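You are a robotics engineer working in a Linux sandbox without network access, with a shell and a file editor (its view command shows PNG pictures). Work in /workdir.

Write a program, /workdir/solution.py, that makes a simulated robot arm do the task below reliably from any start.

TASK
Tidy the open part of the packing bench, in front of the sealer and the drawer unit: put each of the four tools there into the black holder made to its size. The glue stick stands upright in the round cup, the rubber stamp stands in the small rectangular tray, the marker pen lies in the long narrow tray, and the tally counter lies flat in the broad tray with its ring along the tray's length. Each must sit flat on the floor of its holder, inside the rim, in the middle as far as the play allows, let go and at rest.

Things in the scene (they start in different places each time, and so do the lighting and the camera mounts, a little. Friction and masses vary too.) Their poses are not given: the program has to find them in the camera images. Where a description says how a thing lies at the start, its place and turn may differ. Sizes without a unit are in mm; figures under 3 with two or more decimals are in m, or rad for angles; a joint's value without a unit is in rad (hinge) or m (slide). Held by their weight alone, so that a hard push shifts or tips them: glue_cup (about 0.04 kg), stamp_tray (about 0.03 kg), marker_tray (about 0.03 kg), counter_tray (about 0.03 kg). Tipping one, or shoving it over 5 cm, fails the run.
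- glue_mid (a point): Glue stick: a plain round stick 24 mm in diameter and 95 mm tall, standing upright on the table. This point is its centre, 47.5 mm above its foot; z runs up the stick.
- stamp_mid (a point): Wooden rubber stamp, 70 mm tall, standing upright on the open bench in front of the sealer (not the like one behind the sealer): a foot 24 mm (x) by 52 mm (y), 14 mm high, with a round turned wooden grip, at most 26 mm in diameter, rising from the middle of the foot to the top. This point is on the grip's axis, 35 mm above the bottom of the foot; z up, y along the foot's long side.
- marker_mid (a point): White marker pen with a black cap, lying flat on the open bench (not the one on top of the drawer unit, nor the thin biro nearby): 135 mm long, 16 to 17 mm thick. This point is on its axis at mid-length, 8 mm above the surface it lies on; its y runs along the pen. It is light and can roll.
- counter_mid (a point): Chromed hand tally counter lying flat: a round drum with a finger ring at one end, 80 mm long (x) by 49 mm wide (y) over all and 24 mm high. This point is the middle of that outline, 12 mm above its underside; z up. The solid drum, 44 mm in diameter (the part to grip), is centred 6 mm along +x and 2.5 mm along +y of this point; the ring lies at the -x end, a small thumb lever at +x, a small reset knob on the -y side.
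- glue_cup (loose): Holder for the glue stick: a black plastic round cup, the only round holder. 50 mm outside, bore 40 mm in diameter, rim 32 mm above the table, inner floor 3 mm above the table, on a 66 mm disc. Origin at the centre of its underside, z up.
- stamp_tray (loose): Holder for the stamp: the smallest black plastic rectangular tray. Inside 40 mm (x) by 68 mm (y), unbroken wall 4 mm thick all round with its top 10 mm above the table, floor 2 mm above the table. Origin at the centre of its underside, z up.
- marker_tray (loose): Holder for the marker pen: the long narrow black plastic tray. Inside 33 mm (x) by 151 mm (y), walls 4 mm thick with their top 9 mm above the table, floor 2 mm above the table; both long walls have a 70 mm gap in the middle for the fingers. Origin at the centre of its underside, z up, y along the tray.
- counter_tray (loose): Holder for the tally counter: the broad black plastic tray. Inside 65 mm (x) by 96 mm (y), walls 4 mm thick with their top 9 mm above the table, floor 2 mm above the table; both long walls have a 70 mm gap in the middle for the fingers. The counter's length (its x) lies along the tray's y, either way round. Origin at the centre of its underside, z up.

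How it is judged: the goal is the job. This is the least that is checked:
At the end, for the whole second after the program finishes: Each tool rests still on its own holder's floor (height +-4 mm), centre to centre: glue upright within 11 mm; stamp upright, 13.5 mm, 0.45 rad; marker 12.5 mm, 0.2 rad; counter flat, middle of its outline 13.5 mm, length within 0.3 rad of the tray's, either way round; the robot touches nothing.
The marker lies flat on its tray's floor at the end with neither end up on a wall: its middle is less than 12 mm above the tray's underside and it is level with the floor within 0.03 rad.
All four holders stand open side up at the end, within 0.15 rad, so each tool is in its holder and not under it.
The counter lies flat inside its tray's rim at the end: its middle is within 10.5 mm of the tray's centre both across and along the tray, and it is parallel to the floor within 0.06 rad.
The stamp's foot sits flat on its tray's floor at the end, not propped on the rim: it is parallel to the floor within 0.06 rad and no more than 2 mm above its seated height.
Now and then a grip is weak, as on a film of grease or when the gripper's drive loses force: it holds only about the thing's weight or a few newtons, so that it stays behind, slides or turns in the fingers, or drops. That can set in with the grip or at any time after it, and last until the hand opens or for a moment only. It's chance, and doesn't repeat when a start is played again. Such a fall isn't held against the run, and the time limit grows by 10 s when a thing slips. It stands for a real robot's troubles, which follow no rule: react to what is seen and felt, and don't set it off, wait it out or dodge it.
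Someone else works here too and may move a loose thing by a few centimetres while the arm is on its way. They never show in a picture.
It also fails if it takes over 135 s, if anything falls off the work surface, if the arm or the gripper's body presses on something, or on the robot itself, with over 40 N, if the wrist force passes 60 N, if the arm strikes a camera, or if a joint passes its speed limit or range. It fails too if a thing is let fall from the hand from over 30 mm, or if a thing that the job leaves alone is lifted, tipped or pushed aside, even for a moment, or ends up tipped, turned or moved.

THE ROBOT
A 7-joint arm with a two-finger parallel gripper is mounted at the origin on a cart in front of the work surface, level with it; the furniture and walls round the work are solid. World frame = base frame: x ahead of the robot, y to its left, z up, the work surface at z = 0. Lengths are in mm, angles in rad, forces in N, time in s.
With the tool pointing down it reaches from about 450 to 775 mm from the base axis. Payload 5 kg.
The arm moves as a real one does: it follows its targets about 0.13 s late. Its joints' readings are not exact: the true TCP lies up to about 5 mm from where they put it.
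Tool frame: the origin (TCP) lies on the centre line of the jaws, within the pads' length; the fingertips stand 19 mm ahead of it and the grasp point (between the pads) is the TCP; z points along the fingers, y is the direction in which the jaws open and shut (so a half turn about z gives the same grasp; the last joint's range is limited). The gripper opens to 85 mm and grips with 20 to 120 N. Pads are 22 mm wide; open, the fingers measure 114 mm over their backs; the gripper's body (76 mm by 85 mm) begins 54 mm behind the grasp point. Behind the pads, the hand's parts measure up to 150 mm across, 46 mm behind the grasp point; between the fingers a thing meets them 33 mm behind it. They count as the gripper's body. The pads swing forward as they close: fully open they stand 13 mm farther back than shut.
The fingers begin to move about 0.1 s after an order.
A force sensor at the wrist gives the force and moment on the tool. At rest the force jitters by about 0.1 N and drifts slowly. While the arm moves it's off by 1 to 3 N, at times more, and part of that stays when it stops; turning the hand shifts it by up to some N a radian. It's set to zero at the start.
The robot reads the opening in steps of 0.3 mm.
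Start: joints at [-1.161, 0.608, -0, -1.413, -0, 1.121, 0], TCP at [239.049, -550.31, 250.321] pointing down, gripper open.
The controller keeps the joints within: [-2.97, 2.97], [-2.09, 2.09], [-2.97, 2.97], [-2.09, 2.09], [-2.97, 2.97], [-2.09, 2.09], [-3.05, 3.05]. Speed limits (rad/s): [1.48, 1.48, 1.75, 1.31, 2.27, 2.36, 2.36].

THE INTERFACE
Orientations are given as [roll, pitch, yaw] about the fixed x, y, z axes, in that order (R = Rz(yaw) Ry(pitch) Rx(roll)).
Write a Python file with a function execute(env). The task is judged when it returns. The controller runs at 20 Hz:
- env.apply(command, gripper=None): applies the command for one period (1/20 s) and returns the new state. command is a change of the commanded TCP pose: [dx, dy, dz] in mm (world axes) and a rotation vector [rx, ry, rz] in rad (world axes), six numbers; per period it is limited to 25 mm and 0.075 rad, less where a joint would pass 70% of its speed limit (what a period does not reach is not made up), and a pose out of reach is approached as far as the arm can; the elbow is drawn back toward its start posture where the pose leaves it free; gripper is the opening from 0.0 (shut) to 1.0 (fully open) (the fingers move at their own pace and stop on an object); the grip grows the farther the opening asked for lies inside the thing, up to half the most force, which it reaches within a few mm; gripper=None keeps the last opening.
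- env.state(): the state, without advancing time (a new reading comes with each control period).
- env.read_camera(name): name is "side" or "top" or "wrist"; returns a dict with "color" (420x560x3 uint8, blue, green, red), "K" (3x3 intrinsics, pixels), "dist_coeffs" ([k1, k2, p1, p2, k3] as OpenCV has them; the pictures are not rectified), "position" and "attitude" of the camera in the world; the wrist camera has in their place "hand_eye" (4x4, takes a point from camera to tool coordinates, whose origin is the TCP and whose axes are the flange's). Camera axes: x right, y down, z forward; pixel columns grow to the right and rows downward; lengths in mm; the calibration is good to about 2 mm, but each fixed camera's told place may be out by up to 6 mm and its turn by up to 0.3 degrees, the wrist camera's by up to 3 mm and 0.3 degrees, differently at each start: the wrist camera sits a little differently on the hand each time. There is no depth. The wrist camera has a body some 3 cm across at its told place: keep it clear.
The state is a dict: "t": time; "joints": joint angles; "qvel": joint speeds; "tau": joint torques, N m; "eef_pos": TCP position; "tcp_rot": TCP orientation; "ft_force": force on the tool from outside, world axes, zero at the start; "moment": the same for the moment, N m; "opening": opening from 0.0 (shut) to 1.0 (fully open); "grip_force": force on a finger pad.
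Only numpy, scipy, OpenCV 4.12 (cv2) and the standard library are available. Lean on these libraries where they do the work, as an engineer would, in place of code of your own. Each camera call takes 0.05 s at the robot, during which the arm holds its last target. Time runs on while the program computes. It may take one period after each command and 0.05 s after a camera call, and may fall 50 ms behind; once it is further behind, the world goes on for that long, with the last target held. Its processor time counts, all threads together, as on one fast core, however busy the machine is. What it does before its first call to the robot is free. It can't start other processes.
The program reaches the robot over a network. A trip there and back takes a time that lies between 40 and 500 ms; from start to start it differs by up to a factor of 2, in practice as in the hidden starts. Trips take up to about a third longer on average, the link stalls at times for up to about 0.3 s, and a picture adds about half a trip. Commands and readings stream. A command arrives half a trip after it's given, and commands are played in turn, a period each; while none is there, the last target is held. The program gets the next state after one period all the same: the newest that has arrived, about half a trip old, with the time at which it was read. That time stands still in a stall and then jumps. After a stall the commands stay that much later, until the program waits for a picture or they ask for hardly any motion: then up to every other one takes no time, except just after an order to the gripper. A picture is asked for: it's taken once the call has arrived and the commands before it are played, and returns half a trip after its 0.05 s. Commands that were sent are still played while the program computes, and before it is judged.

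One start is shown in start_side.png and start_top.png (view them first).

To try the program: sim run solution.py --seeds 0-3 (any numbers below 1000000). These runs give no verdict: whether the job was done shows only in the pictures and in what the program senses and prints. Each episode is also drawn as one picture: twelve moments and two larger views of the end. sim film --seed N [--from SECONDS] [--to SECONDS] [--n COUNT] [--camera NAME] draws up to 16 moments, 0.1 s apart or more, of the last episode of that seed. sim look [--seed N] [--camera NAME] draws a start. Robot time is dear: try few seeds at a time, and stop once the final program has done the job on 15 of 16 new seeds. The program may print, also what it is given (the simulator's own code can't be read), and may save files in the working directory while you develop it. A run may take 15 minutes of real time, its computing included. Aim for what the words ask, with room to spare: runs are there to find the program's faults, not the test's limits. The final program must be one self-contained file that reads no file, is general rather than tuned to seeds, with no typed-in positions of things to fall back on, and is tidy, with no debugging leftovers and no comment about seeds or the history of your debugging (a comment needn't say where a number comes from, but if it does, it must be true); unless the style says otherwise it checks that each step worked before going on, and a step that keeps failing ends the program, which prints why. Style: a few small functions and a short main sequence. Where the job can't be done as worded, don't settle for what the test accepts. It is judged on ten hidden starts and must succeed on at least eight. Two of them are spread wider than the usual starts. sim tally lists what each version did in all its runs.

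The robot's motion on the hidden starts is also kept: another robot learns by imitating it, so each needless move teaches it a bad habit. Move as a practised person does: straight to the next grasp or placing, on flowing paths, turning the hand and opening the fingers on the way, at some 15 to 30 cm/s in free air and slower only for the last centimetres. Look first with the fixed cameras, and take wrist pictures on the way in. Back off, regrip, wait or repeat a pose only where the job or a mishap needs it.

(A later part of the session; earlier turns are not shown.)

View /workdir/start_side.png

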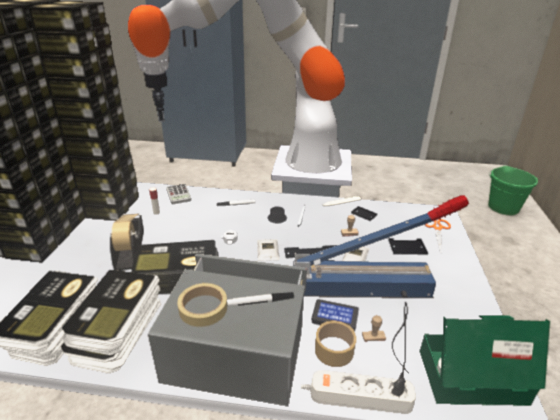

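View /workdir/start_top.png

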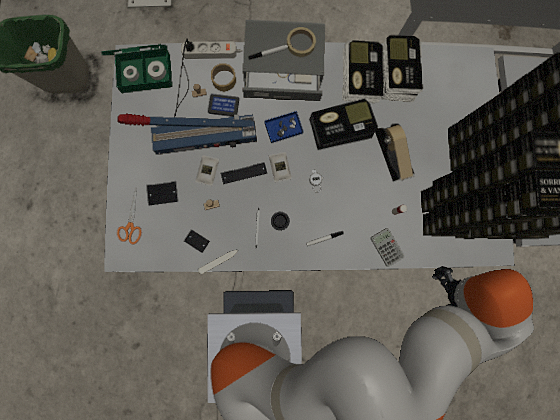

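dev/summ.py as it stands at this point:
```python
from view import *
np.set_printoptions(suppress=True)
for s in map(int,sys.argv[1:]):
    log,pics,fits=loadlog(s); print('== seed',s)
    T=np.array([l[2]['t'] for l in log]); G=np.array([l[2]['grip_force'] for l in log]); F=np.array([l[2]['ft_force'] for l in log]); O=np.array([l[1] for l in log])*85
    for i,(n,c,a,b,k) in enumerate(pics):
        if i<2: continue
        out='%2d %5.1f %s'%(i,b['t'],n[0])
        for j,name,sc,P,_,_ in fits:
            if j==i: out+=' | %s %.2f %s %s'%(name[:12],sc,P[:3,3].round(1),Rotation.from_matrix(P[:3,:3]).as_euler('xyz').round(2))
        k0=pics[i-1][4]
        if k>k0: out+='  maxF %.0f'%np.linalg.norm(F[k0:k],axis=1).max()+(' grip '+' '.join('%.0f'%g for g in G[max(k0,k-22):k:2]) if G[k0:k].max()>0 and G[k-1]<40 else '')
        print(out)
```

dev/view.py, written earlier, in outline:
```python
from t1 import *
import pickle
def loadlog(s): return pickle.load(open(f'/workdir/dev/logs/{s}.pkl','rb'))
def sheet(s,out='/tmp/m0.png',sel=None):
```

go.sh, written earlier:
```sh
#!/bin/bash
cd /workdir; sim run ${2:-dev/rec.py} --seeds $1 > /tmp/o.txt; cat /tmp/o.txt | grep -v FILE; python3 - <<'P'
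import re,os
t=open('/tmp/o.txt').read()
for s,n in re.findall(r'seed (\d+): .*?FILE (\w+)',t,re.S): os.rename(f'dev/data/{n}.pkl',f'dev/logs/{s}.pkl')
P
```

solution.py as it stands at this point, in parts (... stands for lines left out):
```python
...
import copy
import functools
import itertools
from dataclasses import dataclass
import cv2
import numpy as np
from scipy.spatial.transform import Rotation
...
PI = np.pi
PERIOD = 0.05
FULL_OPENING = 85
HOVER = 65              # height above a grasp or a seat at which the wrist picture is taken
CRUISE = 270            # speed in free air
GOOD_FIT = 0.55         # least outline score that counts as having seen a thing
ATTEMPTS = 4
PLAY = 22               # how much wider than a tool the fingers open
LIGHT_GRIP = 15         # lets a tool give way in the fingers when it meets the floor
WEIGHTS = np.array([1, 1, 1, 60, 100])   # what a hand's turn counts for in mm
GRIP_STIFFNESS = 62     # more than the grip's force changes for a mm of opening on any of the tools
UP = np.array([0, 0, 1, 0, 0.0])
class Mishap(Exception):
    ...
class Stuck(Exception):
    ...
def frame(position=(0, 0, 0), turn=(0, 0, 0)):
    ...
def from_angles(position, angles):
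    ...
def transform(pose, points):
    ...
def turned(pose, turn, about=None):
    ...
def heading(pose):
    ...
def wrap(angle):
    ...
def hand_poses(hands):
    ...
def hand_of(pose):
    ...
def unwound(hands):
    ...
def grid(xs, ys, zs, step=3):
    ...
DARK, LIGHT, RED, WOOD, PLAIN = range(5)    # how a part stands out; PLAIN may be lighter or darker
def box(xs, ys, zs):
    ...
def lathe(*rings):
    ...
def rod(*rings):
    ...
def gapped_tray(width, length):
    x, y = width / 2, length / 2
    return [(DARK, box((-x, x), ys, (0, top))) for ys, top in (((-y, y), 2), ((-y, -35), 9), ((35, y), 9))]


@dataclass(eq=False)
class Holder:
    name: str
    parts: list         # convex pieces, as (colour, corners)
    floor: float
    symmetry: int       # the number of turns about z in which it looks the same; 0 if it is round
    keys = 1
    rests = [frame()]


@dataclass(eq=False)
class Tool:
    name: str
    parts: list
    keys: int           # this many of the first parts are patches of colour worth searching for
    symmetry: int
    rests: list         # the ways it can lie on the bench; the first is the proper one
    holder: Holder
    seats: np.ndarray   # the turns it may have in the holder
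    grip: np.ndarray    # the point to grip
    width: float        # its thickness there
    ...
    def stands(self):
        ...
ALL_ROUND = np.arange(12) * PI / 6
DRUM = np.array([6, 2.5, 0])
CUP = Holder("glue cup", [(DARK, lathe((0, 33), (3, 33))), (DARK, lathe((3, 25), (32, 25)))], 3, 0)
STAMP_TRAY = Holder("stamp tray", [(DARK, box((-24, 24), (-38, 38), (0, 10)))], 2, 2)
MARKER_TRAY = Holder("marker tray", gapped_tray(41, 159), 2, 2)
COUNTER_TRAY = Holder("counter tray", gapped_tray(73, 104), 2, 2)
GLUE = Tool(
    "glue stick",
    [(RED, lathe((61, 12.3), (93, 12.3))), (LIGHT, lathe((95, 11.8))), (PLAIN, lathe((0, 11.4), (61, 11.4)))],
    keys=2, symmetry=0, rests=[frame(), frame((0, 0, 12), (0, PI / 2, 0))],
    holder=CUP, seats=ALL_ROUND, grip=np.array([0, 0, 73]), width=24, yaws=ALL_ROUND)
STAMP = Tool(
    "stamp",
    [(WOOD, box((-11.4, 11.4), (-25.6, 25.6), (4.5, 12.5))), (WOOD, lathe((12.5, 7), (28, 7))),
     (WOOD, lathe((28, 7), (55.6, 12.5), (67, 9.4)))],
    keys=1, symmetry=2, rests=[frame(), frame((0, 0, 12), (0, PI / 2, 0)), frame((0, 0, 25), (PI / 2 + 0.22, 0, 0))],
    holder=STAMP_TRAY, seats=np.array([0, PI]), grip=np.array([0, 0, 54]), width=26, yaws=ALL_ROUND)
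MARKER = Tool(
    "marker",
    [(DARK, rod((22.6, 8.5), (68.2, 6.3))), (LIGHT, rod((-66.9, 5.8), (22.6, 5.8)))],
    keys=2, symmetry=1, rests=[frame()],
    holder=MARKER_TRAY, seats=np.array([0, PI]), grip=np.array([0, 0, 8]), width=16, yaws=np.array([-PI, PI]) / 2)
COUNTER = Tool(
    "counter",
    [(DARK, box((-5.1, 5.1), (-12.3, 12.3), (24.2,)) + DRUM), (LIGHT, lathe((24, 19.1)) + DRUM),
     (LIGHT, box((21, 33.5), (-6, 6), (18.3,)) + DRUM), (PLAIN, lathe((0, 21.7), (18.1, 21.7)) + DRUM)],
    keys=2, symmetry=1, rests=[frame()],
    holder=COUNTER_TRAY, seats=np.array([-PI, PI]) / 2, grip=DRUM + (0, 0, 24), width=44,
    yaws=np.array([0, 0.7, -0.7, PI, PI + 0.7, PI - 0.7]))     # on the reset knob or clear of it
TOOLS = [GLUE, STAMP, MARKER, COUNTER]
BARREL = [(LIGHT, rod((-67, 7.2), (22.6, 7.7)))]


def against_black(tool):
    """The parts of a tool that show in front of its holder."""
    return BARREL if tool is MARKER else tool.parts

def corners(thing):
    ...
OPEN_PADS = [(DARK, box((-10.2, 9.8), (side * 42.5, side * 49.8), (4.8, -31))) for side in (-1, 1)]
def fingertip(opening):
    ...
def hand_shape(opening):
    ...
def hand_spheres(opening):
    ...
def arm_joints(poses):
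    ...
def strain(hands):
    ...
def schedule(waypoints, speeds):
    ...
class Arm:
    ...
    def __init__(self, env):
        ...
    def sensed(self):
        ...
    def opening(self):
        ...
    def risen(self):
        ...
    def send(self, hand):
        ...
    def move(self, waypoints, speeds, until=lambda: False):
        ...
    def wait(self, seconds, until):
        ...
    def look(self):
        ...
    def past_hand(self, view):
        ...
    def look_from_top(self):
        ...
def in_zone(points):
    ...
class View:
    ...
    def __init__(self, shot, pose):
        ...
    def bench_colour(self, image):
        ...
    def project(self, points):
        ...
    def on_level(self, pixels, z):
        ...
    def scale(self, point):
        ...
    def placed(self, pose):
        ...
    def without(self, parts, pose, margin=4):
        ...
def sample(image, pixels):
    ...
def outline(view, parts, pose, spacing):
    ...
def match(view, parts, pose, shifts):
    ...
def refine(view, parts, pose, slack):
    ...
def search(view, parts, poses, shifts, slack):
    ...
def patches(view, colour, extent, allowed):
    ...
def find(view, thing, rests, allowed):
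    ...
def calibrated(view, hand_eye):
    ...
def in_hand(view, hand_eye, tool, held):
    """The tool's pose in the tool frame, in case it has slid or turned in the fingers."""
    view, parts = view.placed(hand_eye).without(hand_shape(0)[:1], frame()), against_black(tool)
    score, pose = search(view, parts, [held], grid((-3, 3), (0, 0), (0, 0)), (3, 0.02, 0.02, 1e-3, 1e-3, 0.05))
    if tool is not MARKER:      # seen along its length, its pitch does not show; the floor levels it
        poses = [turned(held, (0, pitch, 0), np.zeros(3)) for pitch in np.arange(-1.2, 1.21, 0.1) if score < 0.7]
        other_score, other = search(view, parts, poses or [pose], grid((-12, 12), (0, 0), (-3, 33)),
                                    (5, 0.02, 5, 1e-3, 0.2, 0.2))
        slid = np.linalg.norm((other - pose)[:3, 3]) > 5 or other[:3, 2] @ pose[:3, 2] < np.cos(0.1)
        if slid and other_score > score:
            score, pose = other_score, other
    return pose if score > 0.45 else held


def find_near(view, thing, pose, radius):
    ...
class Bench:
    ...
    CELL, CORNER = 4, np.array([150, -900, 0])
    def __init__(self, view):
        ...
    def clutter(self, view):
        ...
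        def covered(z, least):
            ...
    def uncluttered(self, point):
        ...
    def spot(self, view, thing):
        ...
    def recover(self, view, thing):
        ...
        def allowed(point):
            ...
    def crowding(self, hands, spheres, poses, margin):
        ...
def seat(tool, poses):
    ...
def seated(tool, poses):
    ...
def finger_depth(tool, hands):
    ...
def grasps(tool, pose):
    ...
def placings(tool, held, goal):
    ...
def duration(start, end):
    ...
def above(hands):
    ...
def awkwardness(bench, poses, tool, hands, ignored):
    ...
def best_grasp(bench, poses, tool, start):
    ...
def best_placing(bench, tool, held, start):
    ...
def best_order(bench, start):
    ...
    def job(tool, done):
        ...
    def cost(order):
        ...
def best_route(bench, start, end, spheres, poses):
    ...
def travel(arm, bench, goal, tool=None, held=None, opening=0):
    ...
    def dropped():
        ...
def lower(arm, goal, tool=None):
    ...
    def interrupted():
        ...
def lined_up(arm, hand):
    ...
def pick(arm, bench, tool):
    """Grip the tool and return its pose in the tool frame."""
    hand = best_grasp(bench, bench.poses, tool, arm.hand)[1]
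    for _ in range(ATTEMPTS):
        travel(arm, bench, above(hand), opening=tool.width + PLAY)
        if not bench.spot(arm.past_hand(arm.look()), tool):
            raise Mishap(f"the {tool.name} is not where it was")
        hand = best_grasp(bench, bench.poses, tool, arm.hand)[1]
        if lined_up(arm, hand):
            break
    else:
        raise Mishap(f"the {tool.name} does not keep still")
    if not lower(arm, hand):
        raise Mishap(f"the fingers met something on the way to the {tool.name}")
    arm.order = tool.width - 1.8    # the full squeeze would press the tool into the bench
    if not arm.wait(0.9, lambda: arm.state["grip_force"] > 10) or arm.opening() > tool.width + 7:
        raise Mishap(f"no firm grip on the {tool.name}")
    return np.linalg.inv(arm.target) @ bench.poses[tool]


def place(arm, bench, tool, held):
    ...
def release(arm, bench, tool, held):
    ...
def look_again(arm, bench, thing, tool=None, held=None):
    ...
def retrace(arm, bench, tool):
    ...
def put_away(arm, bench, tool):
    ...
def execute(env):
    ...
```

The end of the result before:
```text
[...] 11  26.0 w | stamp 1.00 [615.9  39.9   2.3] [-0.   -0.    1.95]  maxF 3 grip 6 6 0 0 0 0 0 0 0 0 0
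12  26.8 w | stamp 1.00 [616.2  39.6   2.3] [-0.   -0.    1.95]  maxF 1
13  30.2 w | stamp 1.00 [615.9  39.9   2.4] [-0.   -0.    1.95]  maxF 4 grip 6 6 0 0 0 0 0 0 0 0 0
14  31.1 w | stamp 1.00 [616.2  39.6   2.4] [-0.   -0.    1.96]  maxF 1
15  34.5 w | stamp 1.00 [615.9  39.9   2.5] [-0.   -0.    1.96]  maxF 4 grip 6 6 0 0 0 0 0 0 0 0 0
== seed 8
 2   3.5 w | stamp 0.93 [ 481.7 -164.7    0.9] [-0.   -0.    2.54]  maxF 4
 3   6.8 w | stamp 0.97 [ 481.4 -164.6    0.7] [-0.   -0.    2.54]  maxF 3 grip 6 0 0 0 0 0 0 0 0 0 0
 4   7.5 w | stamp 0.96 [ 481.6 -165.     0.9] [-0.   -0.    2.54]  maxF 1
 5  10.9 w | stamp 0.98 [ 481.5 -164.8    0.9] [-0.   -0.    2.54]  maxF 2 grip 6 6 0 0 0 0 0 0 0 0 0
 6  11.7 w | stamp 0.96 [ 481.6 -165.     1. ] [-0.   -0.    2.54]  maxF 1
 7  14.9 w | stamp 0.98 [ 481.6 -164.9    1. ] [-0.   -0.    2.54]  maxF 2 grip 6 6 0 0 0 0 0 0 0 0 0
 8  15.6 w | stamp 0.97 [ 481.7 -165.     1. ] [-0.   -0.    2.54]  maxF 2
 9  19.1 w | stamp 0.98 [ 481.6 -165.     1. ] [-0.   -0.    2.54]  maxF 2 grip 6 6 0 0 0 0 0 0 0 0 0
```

```bash
cd /workdir; python3 - <<'E'
s=open('solution.py').read()
def rep(a,b,n=1):
    global s
    assert s.count(a)==n,(s.count(a),a); s=s.replace(a,b)
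rep('''    arm.order = tool.width - 1.8    # the full squeeze would press the tool into the bench
    if not arm.wait(0.9, lambda: arm.state["grip_force"] > 10) or arm.opening() > tool.width + 7:
        raise Mishap(f"no firm grip on the {tool.name}")
''','''    close(arm, tool)
''')
rep('''def pick(''','''def close(arm, tool):
    """Close until the tool is felt; the full squeeze would press it into the bench and waits for the lift."""
    def felt():
        if arm.opening() < arm.order + 0.6:
            arm.order -= 0.4
        return arm.state["grip_force"] > 10

    arm.order = tool.width - 1.2
    if not arm.wait(1, felt) or abs(arm.opening() - tool.width) > 7:
        raise Mishap(f"no firm grip on the {tool.name}")


def pick(''')
rep("width=26,","width=24.5,"); rep("width=44,","width=42.5,")
rep("# its thickness there","# the opening at which the pads begin to press there")
open('solution.py','w').write(s)
E
dev/go.sh 4,6; cd dev; python3 summ.py 4 6
```

```text
seed 4: ran (33.65 s, 0.57 s of it while the program computed)
  peaks (forces smoothed over 0.04 s; joint_speed as a share of its limit): {'wrist_N': 18.5, 'joint_speed': 0.56}
  printed:
seed 6: ran (34.22 s, 0.55 s of it while the program computed)
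  peaks (forces smoothed over 0.04 s; joint_speed as a share of its limit): {'wrist_N': 5.56, 'joint_speed': 0.56}
  printed:
seed 4 drawn, picture: /workdir/pics/film_40_4.png
seed 6 drawn, picture: /workdir/pics/film_40_6.png
2 run
== seed 4
 2   4.2 w | counter 0.95 [451.9  94.1   1.5] [ 0.   -0.    0.65]  maxF 5
 3   7.7 w | counter 0.89 [ 7.8  2.  24. ] [-3.14  0.   -2.46] | counter 0.89 [ 6.9  2.  24.5] [-3.12  0.03 -2.45] | counter tray 0.93 [609.9 281.5   2.2] [-0.    0.    3.11]  maxF 9
 4   9.3 w | counter 0.83 [609.4 282.1   4.7] [-0.   -0.    1.52]  maxF 2 grip 38 37 36 25 24 22 21 17 16 4 0
 5  11.5 w | stamp 1.00 [336.2 267.1   2.1] [ 0.  -0.   2.4]  maxF 2
 6  16.1 w | stamp 0.88 [-0.4  0.  54. ] [3.14 0.   2.61] | stamp 0.88 [-0.9  0.  55.2] [3.13 0.01 2.61] | stamp tray 0.96 [ 647.9 -216.5    2. ] [-0.    0.    2.48]  maxF 6
 7  17.6 w | stamp 1.00 [ 647.3 -215.9    4.5] [-0.   -0.    2.47]  maxF 19 grip 37 36 35 25 24 22 21 18 18 0 0
 8  19.6 w | glue stick 0.84 [645.3  17.9   2. ] [ 0.   -0.   -0.07]  maxF 3
 9  23.5 w | glue stick 0.79 [ 1. -0. 73.] [-3.14 -0.   -1.05] | glue stick 0.79 [-0.3 -0.  72.1] [-3.12 -0.01 -0.96] | glue cup 0.97 [ 582.  -339.2    2.1] [ 0.   -0.    0.04]  maxF 4
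10  25.0 w | glue stick 0.77 [ 581.6 -339.3    5.6] [ 0.   -0.    0.03]  maxF 2 grip 20 18 16 13 10 10 10 10 10 0 0
11  26.6 w | marker 0.98 [ 543.5 -217.2    2.1] [ 0.    0.   -2.53]  maxF 4
12  29.9 w | barrel 0.65 [-4.8  0.  23.3] [-3.14 -0.    1.55] | marker tray 0.93 [ 407.8 -267.3    2. ] [ 0.  -0.   2.8]  maxF 3
13  31.5 w | barrel 0.96 [ 407.9 -267.7    4.5] [0.   0.   2.79]  maxF 2 grip 37 35 31 25 24 23 21 19 17 16 0
== seed 6
 2   2.7 w | counter 0.89 [ 486.2 -407.7    2.6] [ 0.    0.   -0.52]  maxF 4
 3   8.1 w | counter 0.90 [-2.6  5.8 24. ] [-3.14 -0.   -0.69] | counter 0.90 [-3.8  5.8 24.6] [-3.12 -0.03 -0.69] | counter tray 0.96 [369.6 294.6   1.5] [-0.    0.   -2.65]  maxF 5
 4   9.7 w | counter 0.90 [369.4 294.6   4. ] [ 0.    0.   -1.08]  maxF 1 grip 35 33 28 22 21 20 18 17 15 3 0
 5  11.6 w | stamp 1.00 [570.5 291.    1.7] [-0.   -0.   -0.03]  maxF 4
 6  15.3 w | stamp 0.83 [-0.3 -0.  54. ] [-3.14 -0.   -2.09] | stamp 0.82 [-0.3 -0.  53.3] [-3.13  0.01 -2.08] | stamp tray 0.96 [662.3  31.6   1.8] [-0.   -0.    2.94]  maxF 5
 7  16.8 w | stamp 0.98 [662.2  31.7   4.3] [ 0.    0.   -0.19]  maxF 2 grip 41 34 33 24 23 22 20 19 17 16 0
 8  19.1 w | glue stick 0.85 [402.  179.1   1.7] [ 0. -0.  0.]  maxF 3
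 9  24.0 w | glue stick 0.77 [ 0.7  0.  73. ] [ 3.14  0.   -2.12] | glue stick 0.78 [-1.5 -0.  73.1] [-3.12  0.01 -2.09] | glue cup 0.98 [ 356.2 -330.1    1.6] [ 0.   -0.    0.03]  maxF 5
10  25.4 w | glue stick 0.76 [ 356.4 -329.8    5. ] [-0.   -0.    0.09]  maxF 1 grip 40 18 16 14 12 10 10 10 10 10 0
11  27.4 w | marker 0.97 [ 561.9 -272.2    1.6] [ 0.   -0.   -3.03]  maxF 3
12  30.4 w | barrel 0.67 [-5.1  0.  23.3] [-3.14 -0.    1.55] | marker tray 0.91 [ 448.2 -228.9    1.8] [ 0.   -0.    2.97]  maxF 3
13  32.1 w | barrel 0.97 [ 448.2 -228.8    4.3] [0.   0.   2.94]  maxF 2 grip 37 36 26 26 25 23 22 19 18 17 0
```

```bash
cd /workdir/dev; python3 view.py 6 > /dev/null; python3 view.py 6 28.0 28.8;
```

View /tmp/m0.png

```text
28.02 [ 561.9 -272.2   33.3] [ 562.  -272.2   57.7] F [ 0.7 -0.5 -0.2] g 38.0 38.1 0.0
28.10 [ 561.9 -272.2   30.3] [ 562.  -272.2   48.7] F [0.2 1.1 0.3] g 38.0 38.1 0.0
28.14 [ 561.9 -272.2   28.1] [ 561.9 -272.2   44. ] F [-0.4  0.3  0.6] g 38.0 38.1 0.0
28.18 [ 561.9 -272.2   26.6] [ 561.9 -272.2   40.7] F [ 0.1  0.3 -0.1] g 38.0 38.1 0.0
28.24 [ 561.9 -272.2   25.7] [ 561.9 -272.2   35. ] F [-0.5  0.4 -0.6] g 38.0 38.1 0.0
28.29 [ 561.9 -272.2   25.2] [ 561.8 -272.2   31.7] F [ 0.3 -0.  -0.4] g 38.0 38.1 0.0
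28.34 [ 561.9 -272.2   25. ] [ 561.8 -272.2   29.3] F [ 1.   0.  -0.5] g 38.0 38.1 0.0
28.40 [ 561.9 -272.2   25. ] [ 561.8 -272.2   27.3] F [ 0.1 -0.1 -0.4] g 38.0 38.1 0.0
28.44 [ 561.9 -272.2   25. ] [ 561.9 -272.2   26.4] F [-0.   0.1 -0.3] g 14.8 38.1 0.0
28.50 [ 561.9 -272.2   25. ] [ 561.9 -272.2   25.6] F [ 0.   0.  -0.5] g 14.8 38.1 0.0
28.54 [ 561.9 -272.2   25. ] [ 561.9 -272.2   25.3] F [-0.2 -0.3 -0.3] g 14.8 38.1 0.0
28.59 [ 561.9 -272.2   25. ] [ 561.9 -272.2   25.1] F [ 0.1 -0.3 -0.1] g 14.8 37.5 0.0
28.65 [ 561.9 -272.2   25. ] [ 561.9 -272.2   25. ] F [ 0.1 -0.2 -0.3] g 14.8 29.6 0.0
28.69 [ 561.9 -272.2   25. ] [ 561.9 -272.2   25. ] F [ 0.1 -0.3 -0.3] g 14.8 23.6 0.0
28.75 [ 561.9 -272.2   25. ] [ 561.9 -272.2   25. ] F [ 0.4 -0.6  0.4] g 14.8 15.7 2.2
28.80 [ 561.9 -272.2   25. ] [ 561.9 -272.2   25. ] F [-0.5  0.   2.1] g 14.8 15.1 10.9
```

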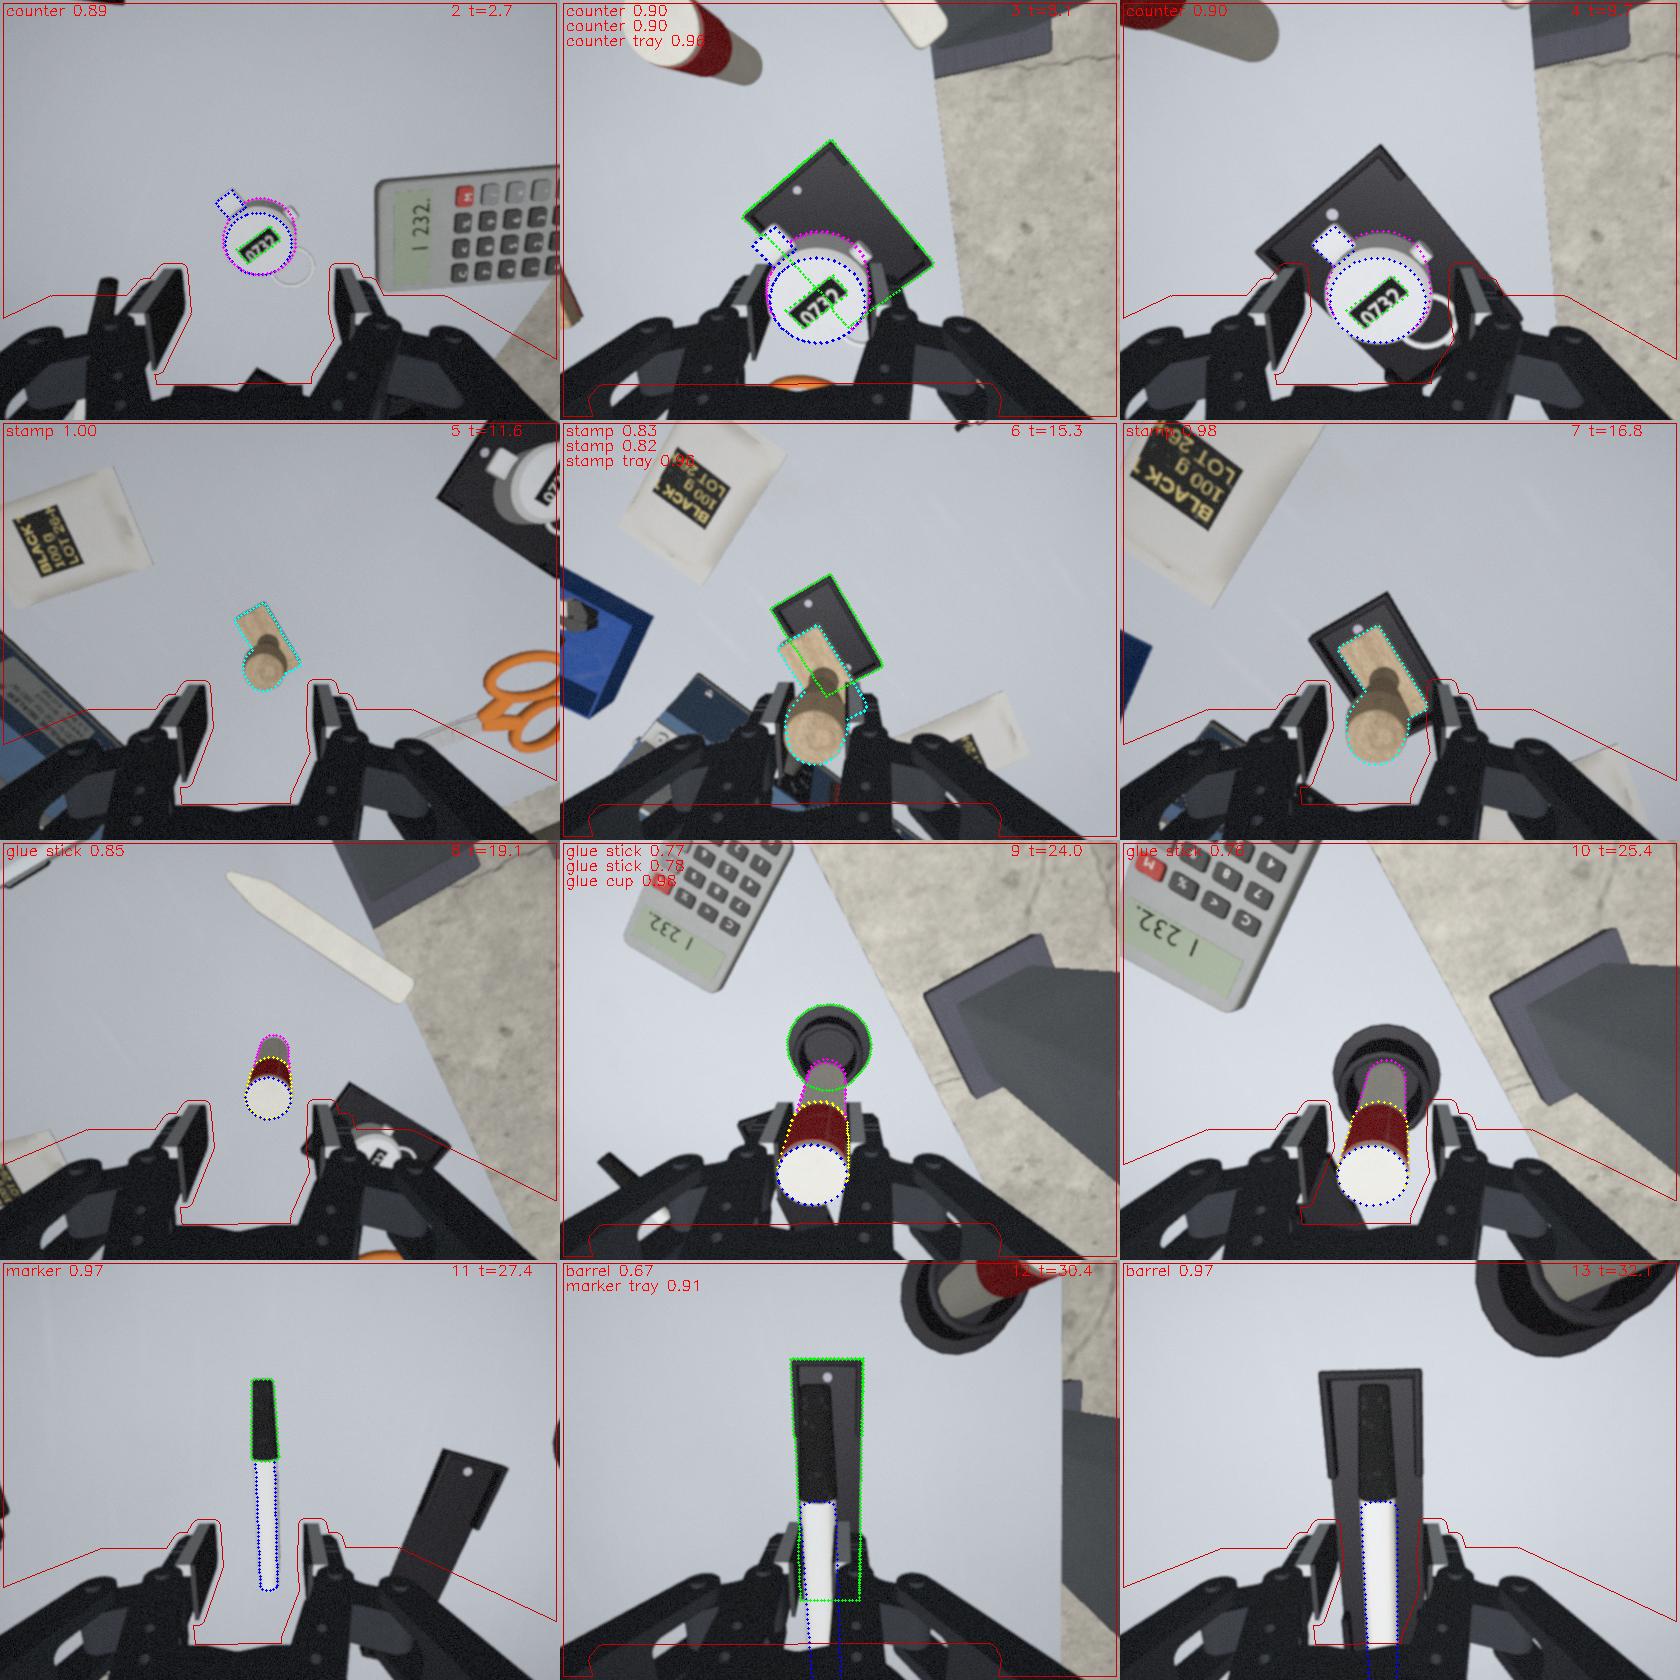

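```bash
cd /workdir; python3 - <<'E'
s=open('solution.py').read()
def rep(a,b,n=1):
    global s
    assert s.count(a)==n,(s.count(a),a); s=s.replace(a,b)
rep("BARREL = [(LIGHT, rod((-67, 7.2), (22.6, 7.7)))]","BARREL = [(LIGHT, rod((-67, 7.2), (22.6, 7.7))), (DARK, rod((22.6, 8.5), (25, 8.4)))]")
rep("    score, pose = search(view, parts, [held], grid((-3, 3), (0, 0), (0, 0)), (3, 0.02, 0.02, 1e-3, 1e-3, 0.05))\n",
"    spin = 1e-3 if tool is MARKER else 0.05\n    score, pose = search(view, parts, [held], grid((-3, 3), (0, 0), (0, 0)), (3, 0.02, 0.02, 1e-3, 1e-3, spin))\n")
open('solution.py','w').write(s)
E
cd dev; cat > t8.py <<'E'
from view import *
np.set_printoptions(suppress=True)
for s in (1,2,3,4,5,6,7):
    log,pics,fits=loadlog(s)
    for j,n,sc,T,P,c in fits:
        if n in('marker','barrel') and T[2,2]<0 and abs(T[2,3]-23)<1.5:
            st=pics[j][3]; v=View(pics[j][1],from_angles(st['eef_pos'],st['tcp_rot'])@P); H=T.copy(); H[:2,3]=0; H[:3,:3]=np.round(T[:3,:3])
            print(s,in_hand(v,P,MARKER,H)[:3,3].round(1)); break
E
python3 t8.py; sed -n '/^# -* what is where/,$p' ../solution.py; sim tally
```

```text
1 [ 0.2  0.  22.9]
2 [-0.3  0.  23.3]
3 [-0.1  0.  23.3]
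4 [ 0.6  0.  23.3]
5 [-0.2  0.  23.3]
6 [ 0.1  0.  23.3]
7 [ 0.5  0.  23.3]
# ------------------------------------------------------------------ what is where

class Bench:
    """The poses of the tools and holders, and maps of the distance to the clutter."""
    CELL, CORNER = 4, np.array([150, -900, 0])

    def __init__(self, view):
        self.poses, self.offsets, self.heights = {}, [], []
        self.offset = np.zeros(3)       # what the wrist camera adds to the top camera's positions
        for thing in [tool.holder for tool in TOOLS] + TOOLS:
            score, pose = find(view, thing, thing.rests[:1], in_zone)
            if score < 0.45:
                raise Stuck(f"the top camera does not show the {thing.name}")
            self.poses[thing], view = pose, view.without(thing.parts, pose, 2)
        self.unconfirmed = set(self.poses)
        self.layers, self.first_view = self.clutter(view), view

    def clutter(self, view):
        """(Distance map, height) of flat clutter, of bulky things, and of those too tall to reach over."""
        cells = np.pad(np.indices((200, 375)).transpose(1, 2, 0), ((0, 0), (0, 0), (0, 1))) * self.CELL + self.CORNER
        smooth = cv2.blur(view.relative, (3, 3))
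        contrast = np.maximum(abs(smooth - 1).max(2), 1.8 * np.ptp(smooth, axis=2)) * view.clear

        def covered(z, least):
            bare = (contrast < least).astype(np.float32)
            return (sample(bare, view.project(cells + (0, 0, z))) < 0.5) & (cells[..., 0] > 310) & (cells[..., 1] < 500)

        flat = cv2.morphologyEx(covered(0, 0.16).astype(np.uint8), cv2.MORPH_CLOSE, np.ones((5, 5)))
        bold = cv2.morphologyEx(covered(0, 0.45).astype(np.uint8), cv2.MORPH_CLOSE, np.ones((3, 3)))
        _, labels = cv2.connectedComponents(cv2.morphologyEx(bold, cv2.MORPH_OPEN, np.ones((5, 5))))
        areas = np.bincount(labels.ravel())
        bulky = (areas * self.CELL ** 2 > 14000)[labels] & (labels > 0)
        hidden = np.all([covered(z, 0.3) for z in range(100, 600, 50)], axis=0)     # no bench shows behind it
        towering = bulky & (np.bincount(labels.ravel(), hidden.ravel()) > 0.55 * areas)[labels]
        return [(cv2.distanceTransform((mask == 0).astype(np.uint8), cv2.DIST_L2, 5).clip(0, 100) * self.CELL, height)
                for mask, height in ((flat, 20), (bulky, 165), (towering, 2000))]

    def uncluttered(self, point):
        x, y, _ = (point - self.CORNER - self.offset) / self.CELL
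        return in_zone(point) and self.layers[0][0][round(x), round(y)] > 8

    def spot(self, view, thing):
        """Refine a thing's pose in a wrist picture, wherever it has got to; False if it does not show."""
        score, pose = find_near(view, thing, self.poses[thing], 60)
        if score < 0.72:
            rough_score, rough = find(view, thing, thing.rests, self.uncluttered)
            if rough_score > max(score, 0.65):
                score, pose = find_near(view, thing, frame((0, 0, self.offset[2])) @ rough, 20)
        if score < GOOD_FIT:
            return False
        if abs(pose[2, 3] - self.offset[2]) < 6.5:      # else it lies on top of something
            self.heights += [pose[2, 3]] * (3 if isinstance(thing, Holder) else 1)
            level = np.mean(self.heights + self.heights[-1:] * 3 * isinstance(thing, Holder))
            pose[:3, 3] = view.on_level(view.project(pose[:3, 3]), level)
        self.poses[thing], error = pose, (pose - self.poses[thing])[:3, 3]
        if thing in self.unconfirmed and np.linalg.norm(error) < 15:
            self.offsets.append((self.offset + error)[:2])
        self.unconfirmed.discard(thing)
        change = np.r_[np.mean(self.offsets or [(0, 0)], axis=0), np.mean(self.heights or [0])] - self.offset
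        self.offset += change
        self.poses.update({other: frame(change) @ self.poses[other] for other in self.unconfirmed})
        return True

    def recover(self, view, thing):
        """Look for a lost thing in a new top picture, but not in the clutter; False if it does not show."""
        change = cv2.blur(abs(view.relative - self.first_view.relative).max(2), (5, 5))

        def allowed(point):
            return in_zone(point) and (self.uncluttered(point) or sample(change, view.project(point)[None, None]) > 0.2)

        score, pose = find(view, thing, thing.rests, allowed)
        if score > GOOD_FIT:
            self.poses[thing] = frame(self.offset) @ pose
            self.unconfirmed.discard(thing)
        return score > GOOD_FIT

    def crowding(self, hands, spheres, poses, margin):
        """A cost for each hand that rises as the spheres come within the margin of anything."""
        tools = hand_poses(hands).reshape(-1, 4, 4).astype(np.float32)
        centres = np.c_[spheres[:, :3], np.ones(len(spheres))].astype(np.float32)
        x, y, z = (tools[:, i] @ centres.T for i in range(3))
        origin = self.CORNER + self.offset
        cells = np.dstack([y - origin[1], x - origin[0]]) / self.CELL
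        gaps = [np.hypot(sample(distance, np.clip(cells, 0, (373, 198))), np.maximum(z - height, 0))
                for distance, height in self.layers]
        gaps.append(np.where(spheres[:, 3] > 18, z, 1000))     # the bench itself, which only the fingers may near
        for thing, pose in poses.items():
            level = frame(turn=(0, 0, np.arctan2(*pose[1::-1, np.argmin(abs(pose[2, :2]))])))
            points = transform(pose, corners(thing)) @ level[:3, :3]
            low, high, (c, s) = points.min(0).tolist(), points.max(0).tolist(), level[:2, 0].tolist()
            gaps.append(np.sqrt(sum(np.maximum(np.maximum(low[i] - value, value - high[i]), 0) ** 2
                                    for i, value in enumerate((c * x + s * y, c * y - s * x, z)))))
        gaps = (np.array(gaps) - spheres[:, 3]).min(2)
        return 5 * (np.maximum(1 - gaps / margin, 0) ** 2).sum(0).reshape(hands.shape[:-1])


def seat(tool, poses):
    return poses[tool.holder] @ frame((0, 0, tool.holder.floor))


def seated(tool, poses):
    """Whether the tool is on its holder's floor, square and near the middle."""
    error = np.linalg.inv(seat(tool, poses)) @ poses[tool]
    square = tool.symmetry == 0 or abs(wrap(heading(error) - tool.seats)).min() < 0.12
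    return square and error[2, 2] > 0.99 and np.hypot(*error[:2, 3]) < 8 and abs(error[2, 3]) < 5


# ------------------------------------------------------------------ planning; costs are in seconds

def finger_depth(tool, hands):
    """How far the pads' lowest corners lie below the TCP."""
    return fingertip(tool.width) * np.cos(hands[..., 4]) + 11 * abs(np.sin(hands[..., 4]))


def grasps(tool, pose):
    """The hands that could grip the tool.  A toppled one is taken aslant, to be set up in the air."""
    yaws, tilts, bottom = heading(pose) + tool.yaws, np.arange(-2, 3) * 0.17, transform(pose, corners(tool))[:, 2].min()
    if tool.stands and pose[2, 2] < 0.98:
        yaws, tilts = np.arctan2(pose[1, 2], pose[0, 2]) + np.array([0, PI]), np.arange(-7, 8) * 0.16
    hands = np.array([(*transform(pose, tool.grip), yaw, tilt) for yaw in yaws for tilt in tilts])
    hands[:, 2] = np.maximum(hands[:, 2], bottom + 4 + finger_depth(tool, hands))
    return unwound(hands)


def placings(tool, held, goal):
    """For each pose of the tool in the hand, the hands that seat it squarely at the goal."""
    hands = np.zeros((len(held), len(tool.seats), 5))
    hands[..., 4] = np.arctan2(held[:, 0, 2], -held[:, 2, 2])[:, None]
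    hands[..., 3] = heading(goal) + tool.seats - heading(hand_poses(hands) @ held[:, None])
    hands[..., :3] = goal[:3, 3] - (hand_poses(hands) @ held[:, None])[..., :3, 3]
    hands[..., 2] = np.maximum(hands[..., 2], goal[2, 3] + 3 + finger_depth(tool, hands))
    return unwound(hands)


def duration(start, end):
    change = end - start
    turning = np.hypot(change[..., 3], change[..., 4])
    return np.maximum(np.linalg.norm(change[..., :3], axis=-1) / CRUISE, turning / 1.25) + 0.2 * turning


def above(hands):
    """Where to look from before coming down to these hands; drawn back if the fingers would hide the spot."""
    back = HOVER * np.tan(hands[..., 4:].clip(0, 1)) * (hands[..., 4:] > 0.4)
    return hands + HOVER * UP - back * (np.cos(hands[..., 3:4]) * np.eye(5)[0] + np.sin(hands[..., 3:4]) * np.eye(5)[1])


def awkwardness(bench, poses, tool, hands, ignored):
    others = {thing: pose for thing, pose in poses.items() if thing not in ignored}
    return (bench.crowding(hands, hand_spheres(tool.width + PLAY), others, 20) + 3 * abs(hands[..., 4]) ** 1.5
            + np.maximum(strain(hands), strain(above(hands))))


def best_grasp(bench, poses, tool, start):
    """(Cost, grasp, placing) of the easiest way to take the tool to its holder."""
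    picks = grasps(tool, poses[tool])
    places = placings(tool, np.linalg.inv(hand_poses(picks)) @ poses[tool], seat(tool, poses))
    costs = (duration(start, picks) + awkwardness(bench, poses, tool, picks, [tool]))[:, None]
    costs = costs + duration(picks[:, None], places) + awkwardness(bench, poses, tool, places, [tool, tool.holder])
    pick, place = np.unravel_index(costs.argmin(), costs.shape)
    return costs.min(), picks[pick], places[pick, place]


def best_placing(bench, tool, held, start):
    hands = placings(tool, held[None], seat(tool, bench.poses))[0]
    return hands[np.argmin(duration(start, hands) + awkwardness(bench, bench.poses, tool, hands, [tool, tool.holder]))]


def best_order(bench, start):
    """The order with the least travel in which no tool is in the way of another."""
    @functools.cache
    def job(tool, done):
        poses = bench.poses | {other: seat(other, bench.poses) for other in done}
        return best_grasp(bench, poses, tool, unwound(np.r_[bench.poses[tool][:3, 3], start[3:]]))

    def cost(order):
        total, hand = 1.5 * (order[0] is MARKER), start     # its low grasp gains from knowing the bench's height
        for i, tool in enumerate(order):
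            effort, pick, place = job(tool, frozenset(order[:i]) & {GLUE, STAMP})
            total, hand = total + effort + np.linalg.norm((pick - hand)[:2]) / CRUISE, place
        return total

    return min(itertools.permutations(TOOLS), key=cost)


def best_route(bench, start, end, spheres, poses):
    """Waypoints of the shortest arch from start to end that stays clear and within reach."""
    u = np.linspace(0, 1, 25)[:, None]
    line = start + (end - start) * (u * u * (3 - 2 * u) * 0.7 + 0.3 * u)
    outward = np.r_[(start + end)[:2], 0, 0, 0] / np.linalg.norm((start + end)[:2])
    size = min(1, np.linalg.norm((end - start)[:2]) / 150)
    routes = np.array([line + 4 * u * (1 - u) * (rise * size * UP + bow * outward)
                       for rise in (25, 60, 100) for bow in (0, -40, 40, -90, 90)])
    lengths = np.linalg.norm(np.diff(routes[..., :3], axis=1), axis=2).sum(1)
    trouble = bench.crowding(routes, spheres, poses, 35) + strain(routes)
    return routes[np.argmin(lengths / CRUISE + 0.2 * trouble.sum(1))]


# ------------------------------------------------------------------ the steps

def travel(arm, bench, goal, tool=None, held=None, opening=0):
    """Rise clear and swing over to the goal, either with a held tool or setting the fingers' opening."""
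    def dropped():
        if tool and arm.hand[2] > min(low + 6, clear):
            arm.order = tool.width - 8
        elif not tool and arm.hand[2] > clear:
            arm.order = opening or arm.order
        return tool and arm.state["grip_force"] < 0.1 and arm.opening() < tool.width - 6

    spheres, poses = hand_spheres(max(opening, arm.opening())), dict(bench.poses)
    if tool:
        spheres = np.r_[spheres, np.pad(transform(held, corners(tool)[::7]), ((0, 0), (0, 1)))]
        del poses[tool]
    route = best_route(bench, arm.risen(), goal, spheres, poses)
    low, clear = arm.hand[2], min(route[0, 2], goal[2]) - 5
    if arm.move(route, np.r_[170, np.full(len(route) - 3, CRUISE), 170, 110], dropped):
        raise Mishap(f"the {tool.name} slipped from the fingers")
    arm.clear_height = 0


def lower(arm, goal, tool=None):
    """Line up and come down to the goal, easing the grip on a held tool; False if that was cut short."""
    idle, arm.clear_height = arm.state["ft_force"][2], goal[2] + HOVER

    def interrupted():
        grip = arm.state["grip_force"]
        if tool and grip > LIGHT_GRIP:
            arm.order = max(arm.order + 0.03, arm.opening() + (grip - LIGHT_GRIP) / GRIP_STIFFNESS - 0.1)
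        return arm.state["ft_force"][2] > idle + 6 or (tool and grip < 0.3)

    return not arm.move(goal + np.outer([48, 9, 0], UP), np.array([130, 130, 45]), interrupted)


def lined_up(arm, hand):
    return np.linalg.norm((above(hand) - arm.hand) * WEIGHTS) < 25


def close(arm, tool):
    """Close until the tool is felt; the full squeeze would press it into the bench and waits for the lift."""
    def felt():
        if arm.opening() < arm.order + 0.6:
            arm.order -= 0.4
        return arm.state["grip_force"] > 10

    arm.order = tool.width - 1.2
    if not arm.wait(1, felt) or abs(arm.opening() - tool.width) > 7:
        raise Mishap(f"no firm grip on the {tool.name}")


def pick(arm, bench, tool):
    """Grip the tool and return its pose in the tool frame."""
    hand = best_grasp(bench, bench.poses, tool, arm.hand)[1]
    for _ in range(ATTEMPTS):
        travel(arm, bench, above(hand), opening=tool.width + PLAY)
        if not bench.spot(arm.past_hand(arm.look()), tool):
            raise Mishap(f"the {tool.name} is not where it was")
        hand = best_grasp(bench, bench.poses, tool, arm.hand)[1]
        if lined_up(arm, hand):
            break
    else:
        raise Mishap(f"the {tool.name} does not keep still")
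    if not lower(arm, hand):
        raise Mishap(f"the fingers met something on the way to the {tool.name}")
    close(arm, tool)
    return np.linalg.inv(arm.target) @ bench.poses[tool]


def place(arm, bench, tool, held):
    """Carry the tool to its holder and set it on the floor; return its last pose in the tool frame."""
    hand = best_placing(bench, tool, held, arm.hand)
    for _ in range(ATTEMPTS):
        travel(arm, bench, above(hand), tool, held)
        view = arm.look()
        held = in_hand(view, arm.hand_eye, tool, held)
        if not bench.spot(arm.past_hand(view).without(tool.parts, arm.target @ held, 6), tool.holder):
            look_again(arm, bench, tool.holder, tool, held)
        hand = best_placing(bench, tool, held, arm.hand)
        if lined_up(arm, hand) and lower(arm, hand + 0.5 * UP, tool):
            return held
    raise Stuck(f"the {tool.name} does not go down into the {tool.holder.name}")


def release(arm, bench, tool, held):
    """Let go, and check in a picture that the tool sits in its holder."""
    arm.order = tool.width + PLAY
    if not arm.wait(1.2, lambda: arm.opening() > tool.width + 6):
        raise Stuck("the fingers do not open")
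    view = arm.past_hand(arm.look())
    score, pose = search(view, against_black(tool), [arm.target @ held], grid((-9, 9), (-9, 9), (0, 0)),
                         (5, 5, 0.1, 1e-3, 1e-3, 0.1))
    bench.poses[tool] = pose
    if score < 0.45 or not seated(tool, bench.poses):
        raise Mishap(f"the {tool.name} does not seem to sit in the {tool.holder.name}")


def look_again(arm, bench, thing, tool=None, held=None):
    """Draw the arm out of the top camera's way and find a thing that the wrist camera has lost."""
    travel(arm, bench, arm.home, tool, held)
    if not bench.recover(arm.look_from_top(), thing):
        raise Stuck(f"the {thing.name} is nowhere to be seen")


def retrace(arm, bench, tool):
    """After a mishap, open the hand and find the tool, first from above where it was last felt."""
    spot, arm.order = np.r_[arm.state["eef_pos"][:2], arm.hand[2:]], tool.width + PLAY
    arm.wait(1.2, lambda: arm.opening() > tool.width + 6)
    spot[2] = max(spot[2], arm.clear_height, 135)
    travel(arm, bench, spot, opening=FULL_OPENING)
    if not bench.spot(arm.past_hand(arm.look()), tool):
        look_again(arm, bench, tool)


def put_away(arm, bench, tool):
    for _ in range(ATTEMPTS):
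        try:
            held = pick(arm, bench, tool)
            held = place(arm, bench, tool, held)
            return release(arm, bench, tool, held)
        except Mishap as mishap:
            print(f"Mishap: {mishap}")
            retrace(arm, bench, tool)
            if seated(tool, bench.poses):
                return
    raise Stuck(f"the {tool.name} could not be put away in {ATTEMPTS} tries")


def execute(env):
    arm = Arm(env)
    try:
        bench = Bench(arm.look_from_top())
        for tool in best_order(bench, arm.hand):
            put_away(arm, bench, tool)
        arm.move([arm.risen()], 170)
    except Stuck as reason:
        print(f"Giving up: {reason}")
version 1, dev/grab.py: 4 runs, on seeds 0-3; peak wrist force 0 N, highest fall 0 mm
version 2, dev/grab.py: 20 runs, on seeds 4-23; peak wrist force 0 N, highest fall 0 mm
version 3, dev/explore.py: 1 runs, on seeds 0; peak wrist force 2 N, highest fall 0 mm
version 4, dev/rec.py: 5 runs, on seeds 0-3; peak wrist force 64 N, highest fall 17 mm
version 5, dev/rec.py: 4 runs, on seeds 2-5; peak wrist force 63 N, highest fall 0 mm
version 6, dev/rec.py: 6 runs, on seeds 4,6-8; peak wrist force 18 N, highest fall 0 mm
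The program as it stands hasn't run.
```

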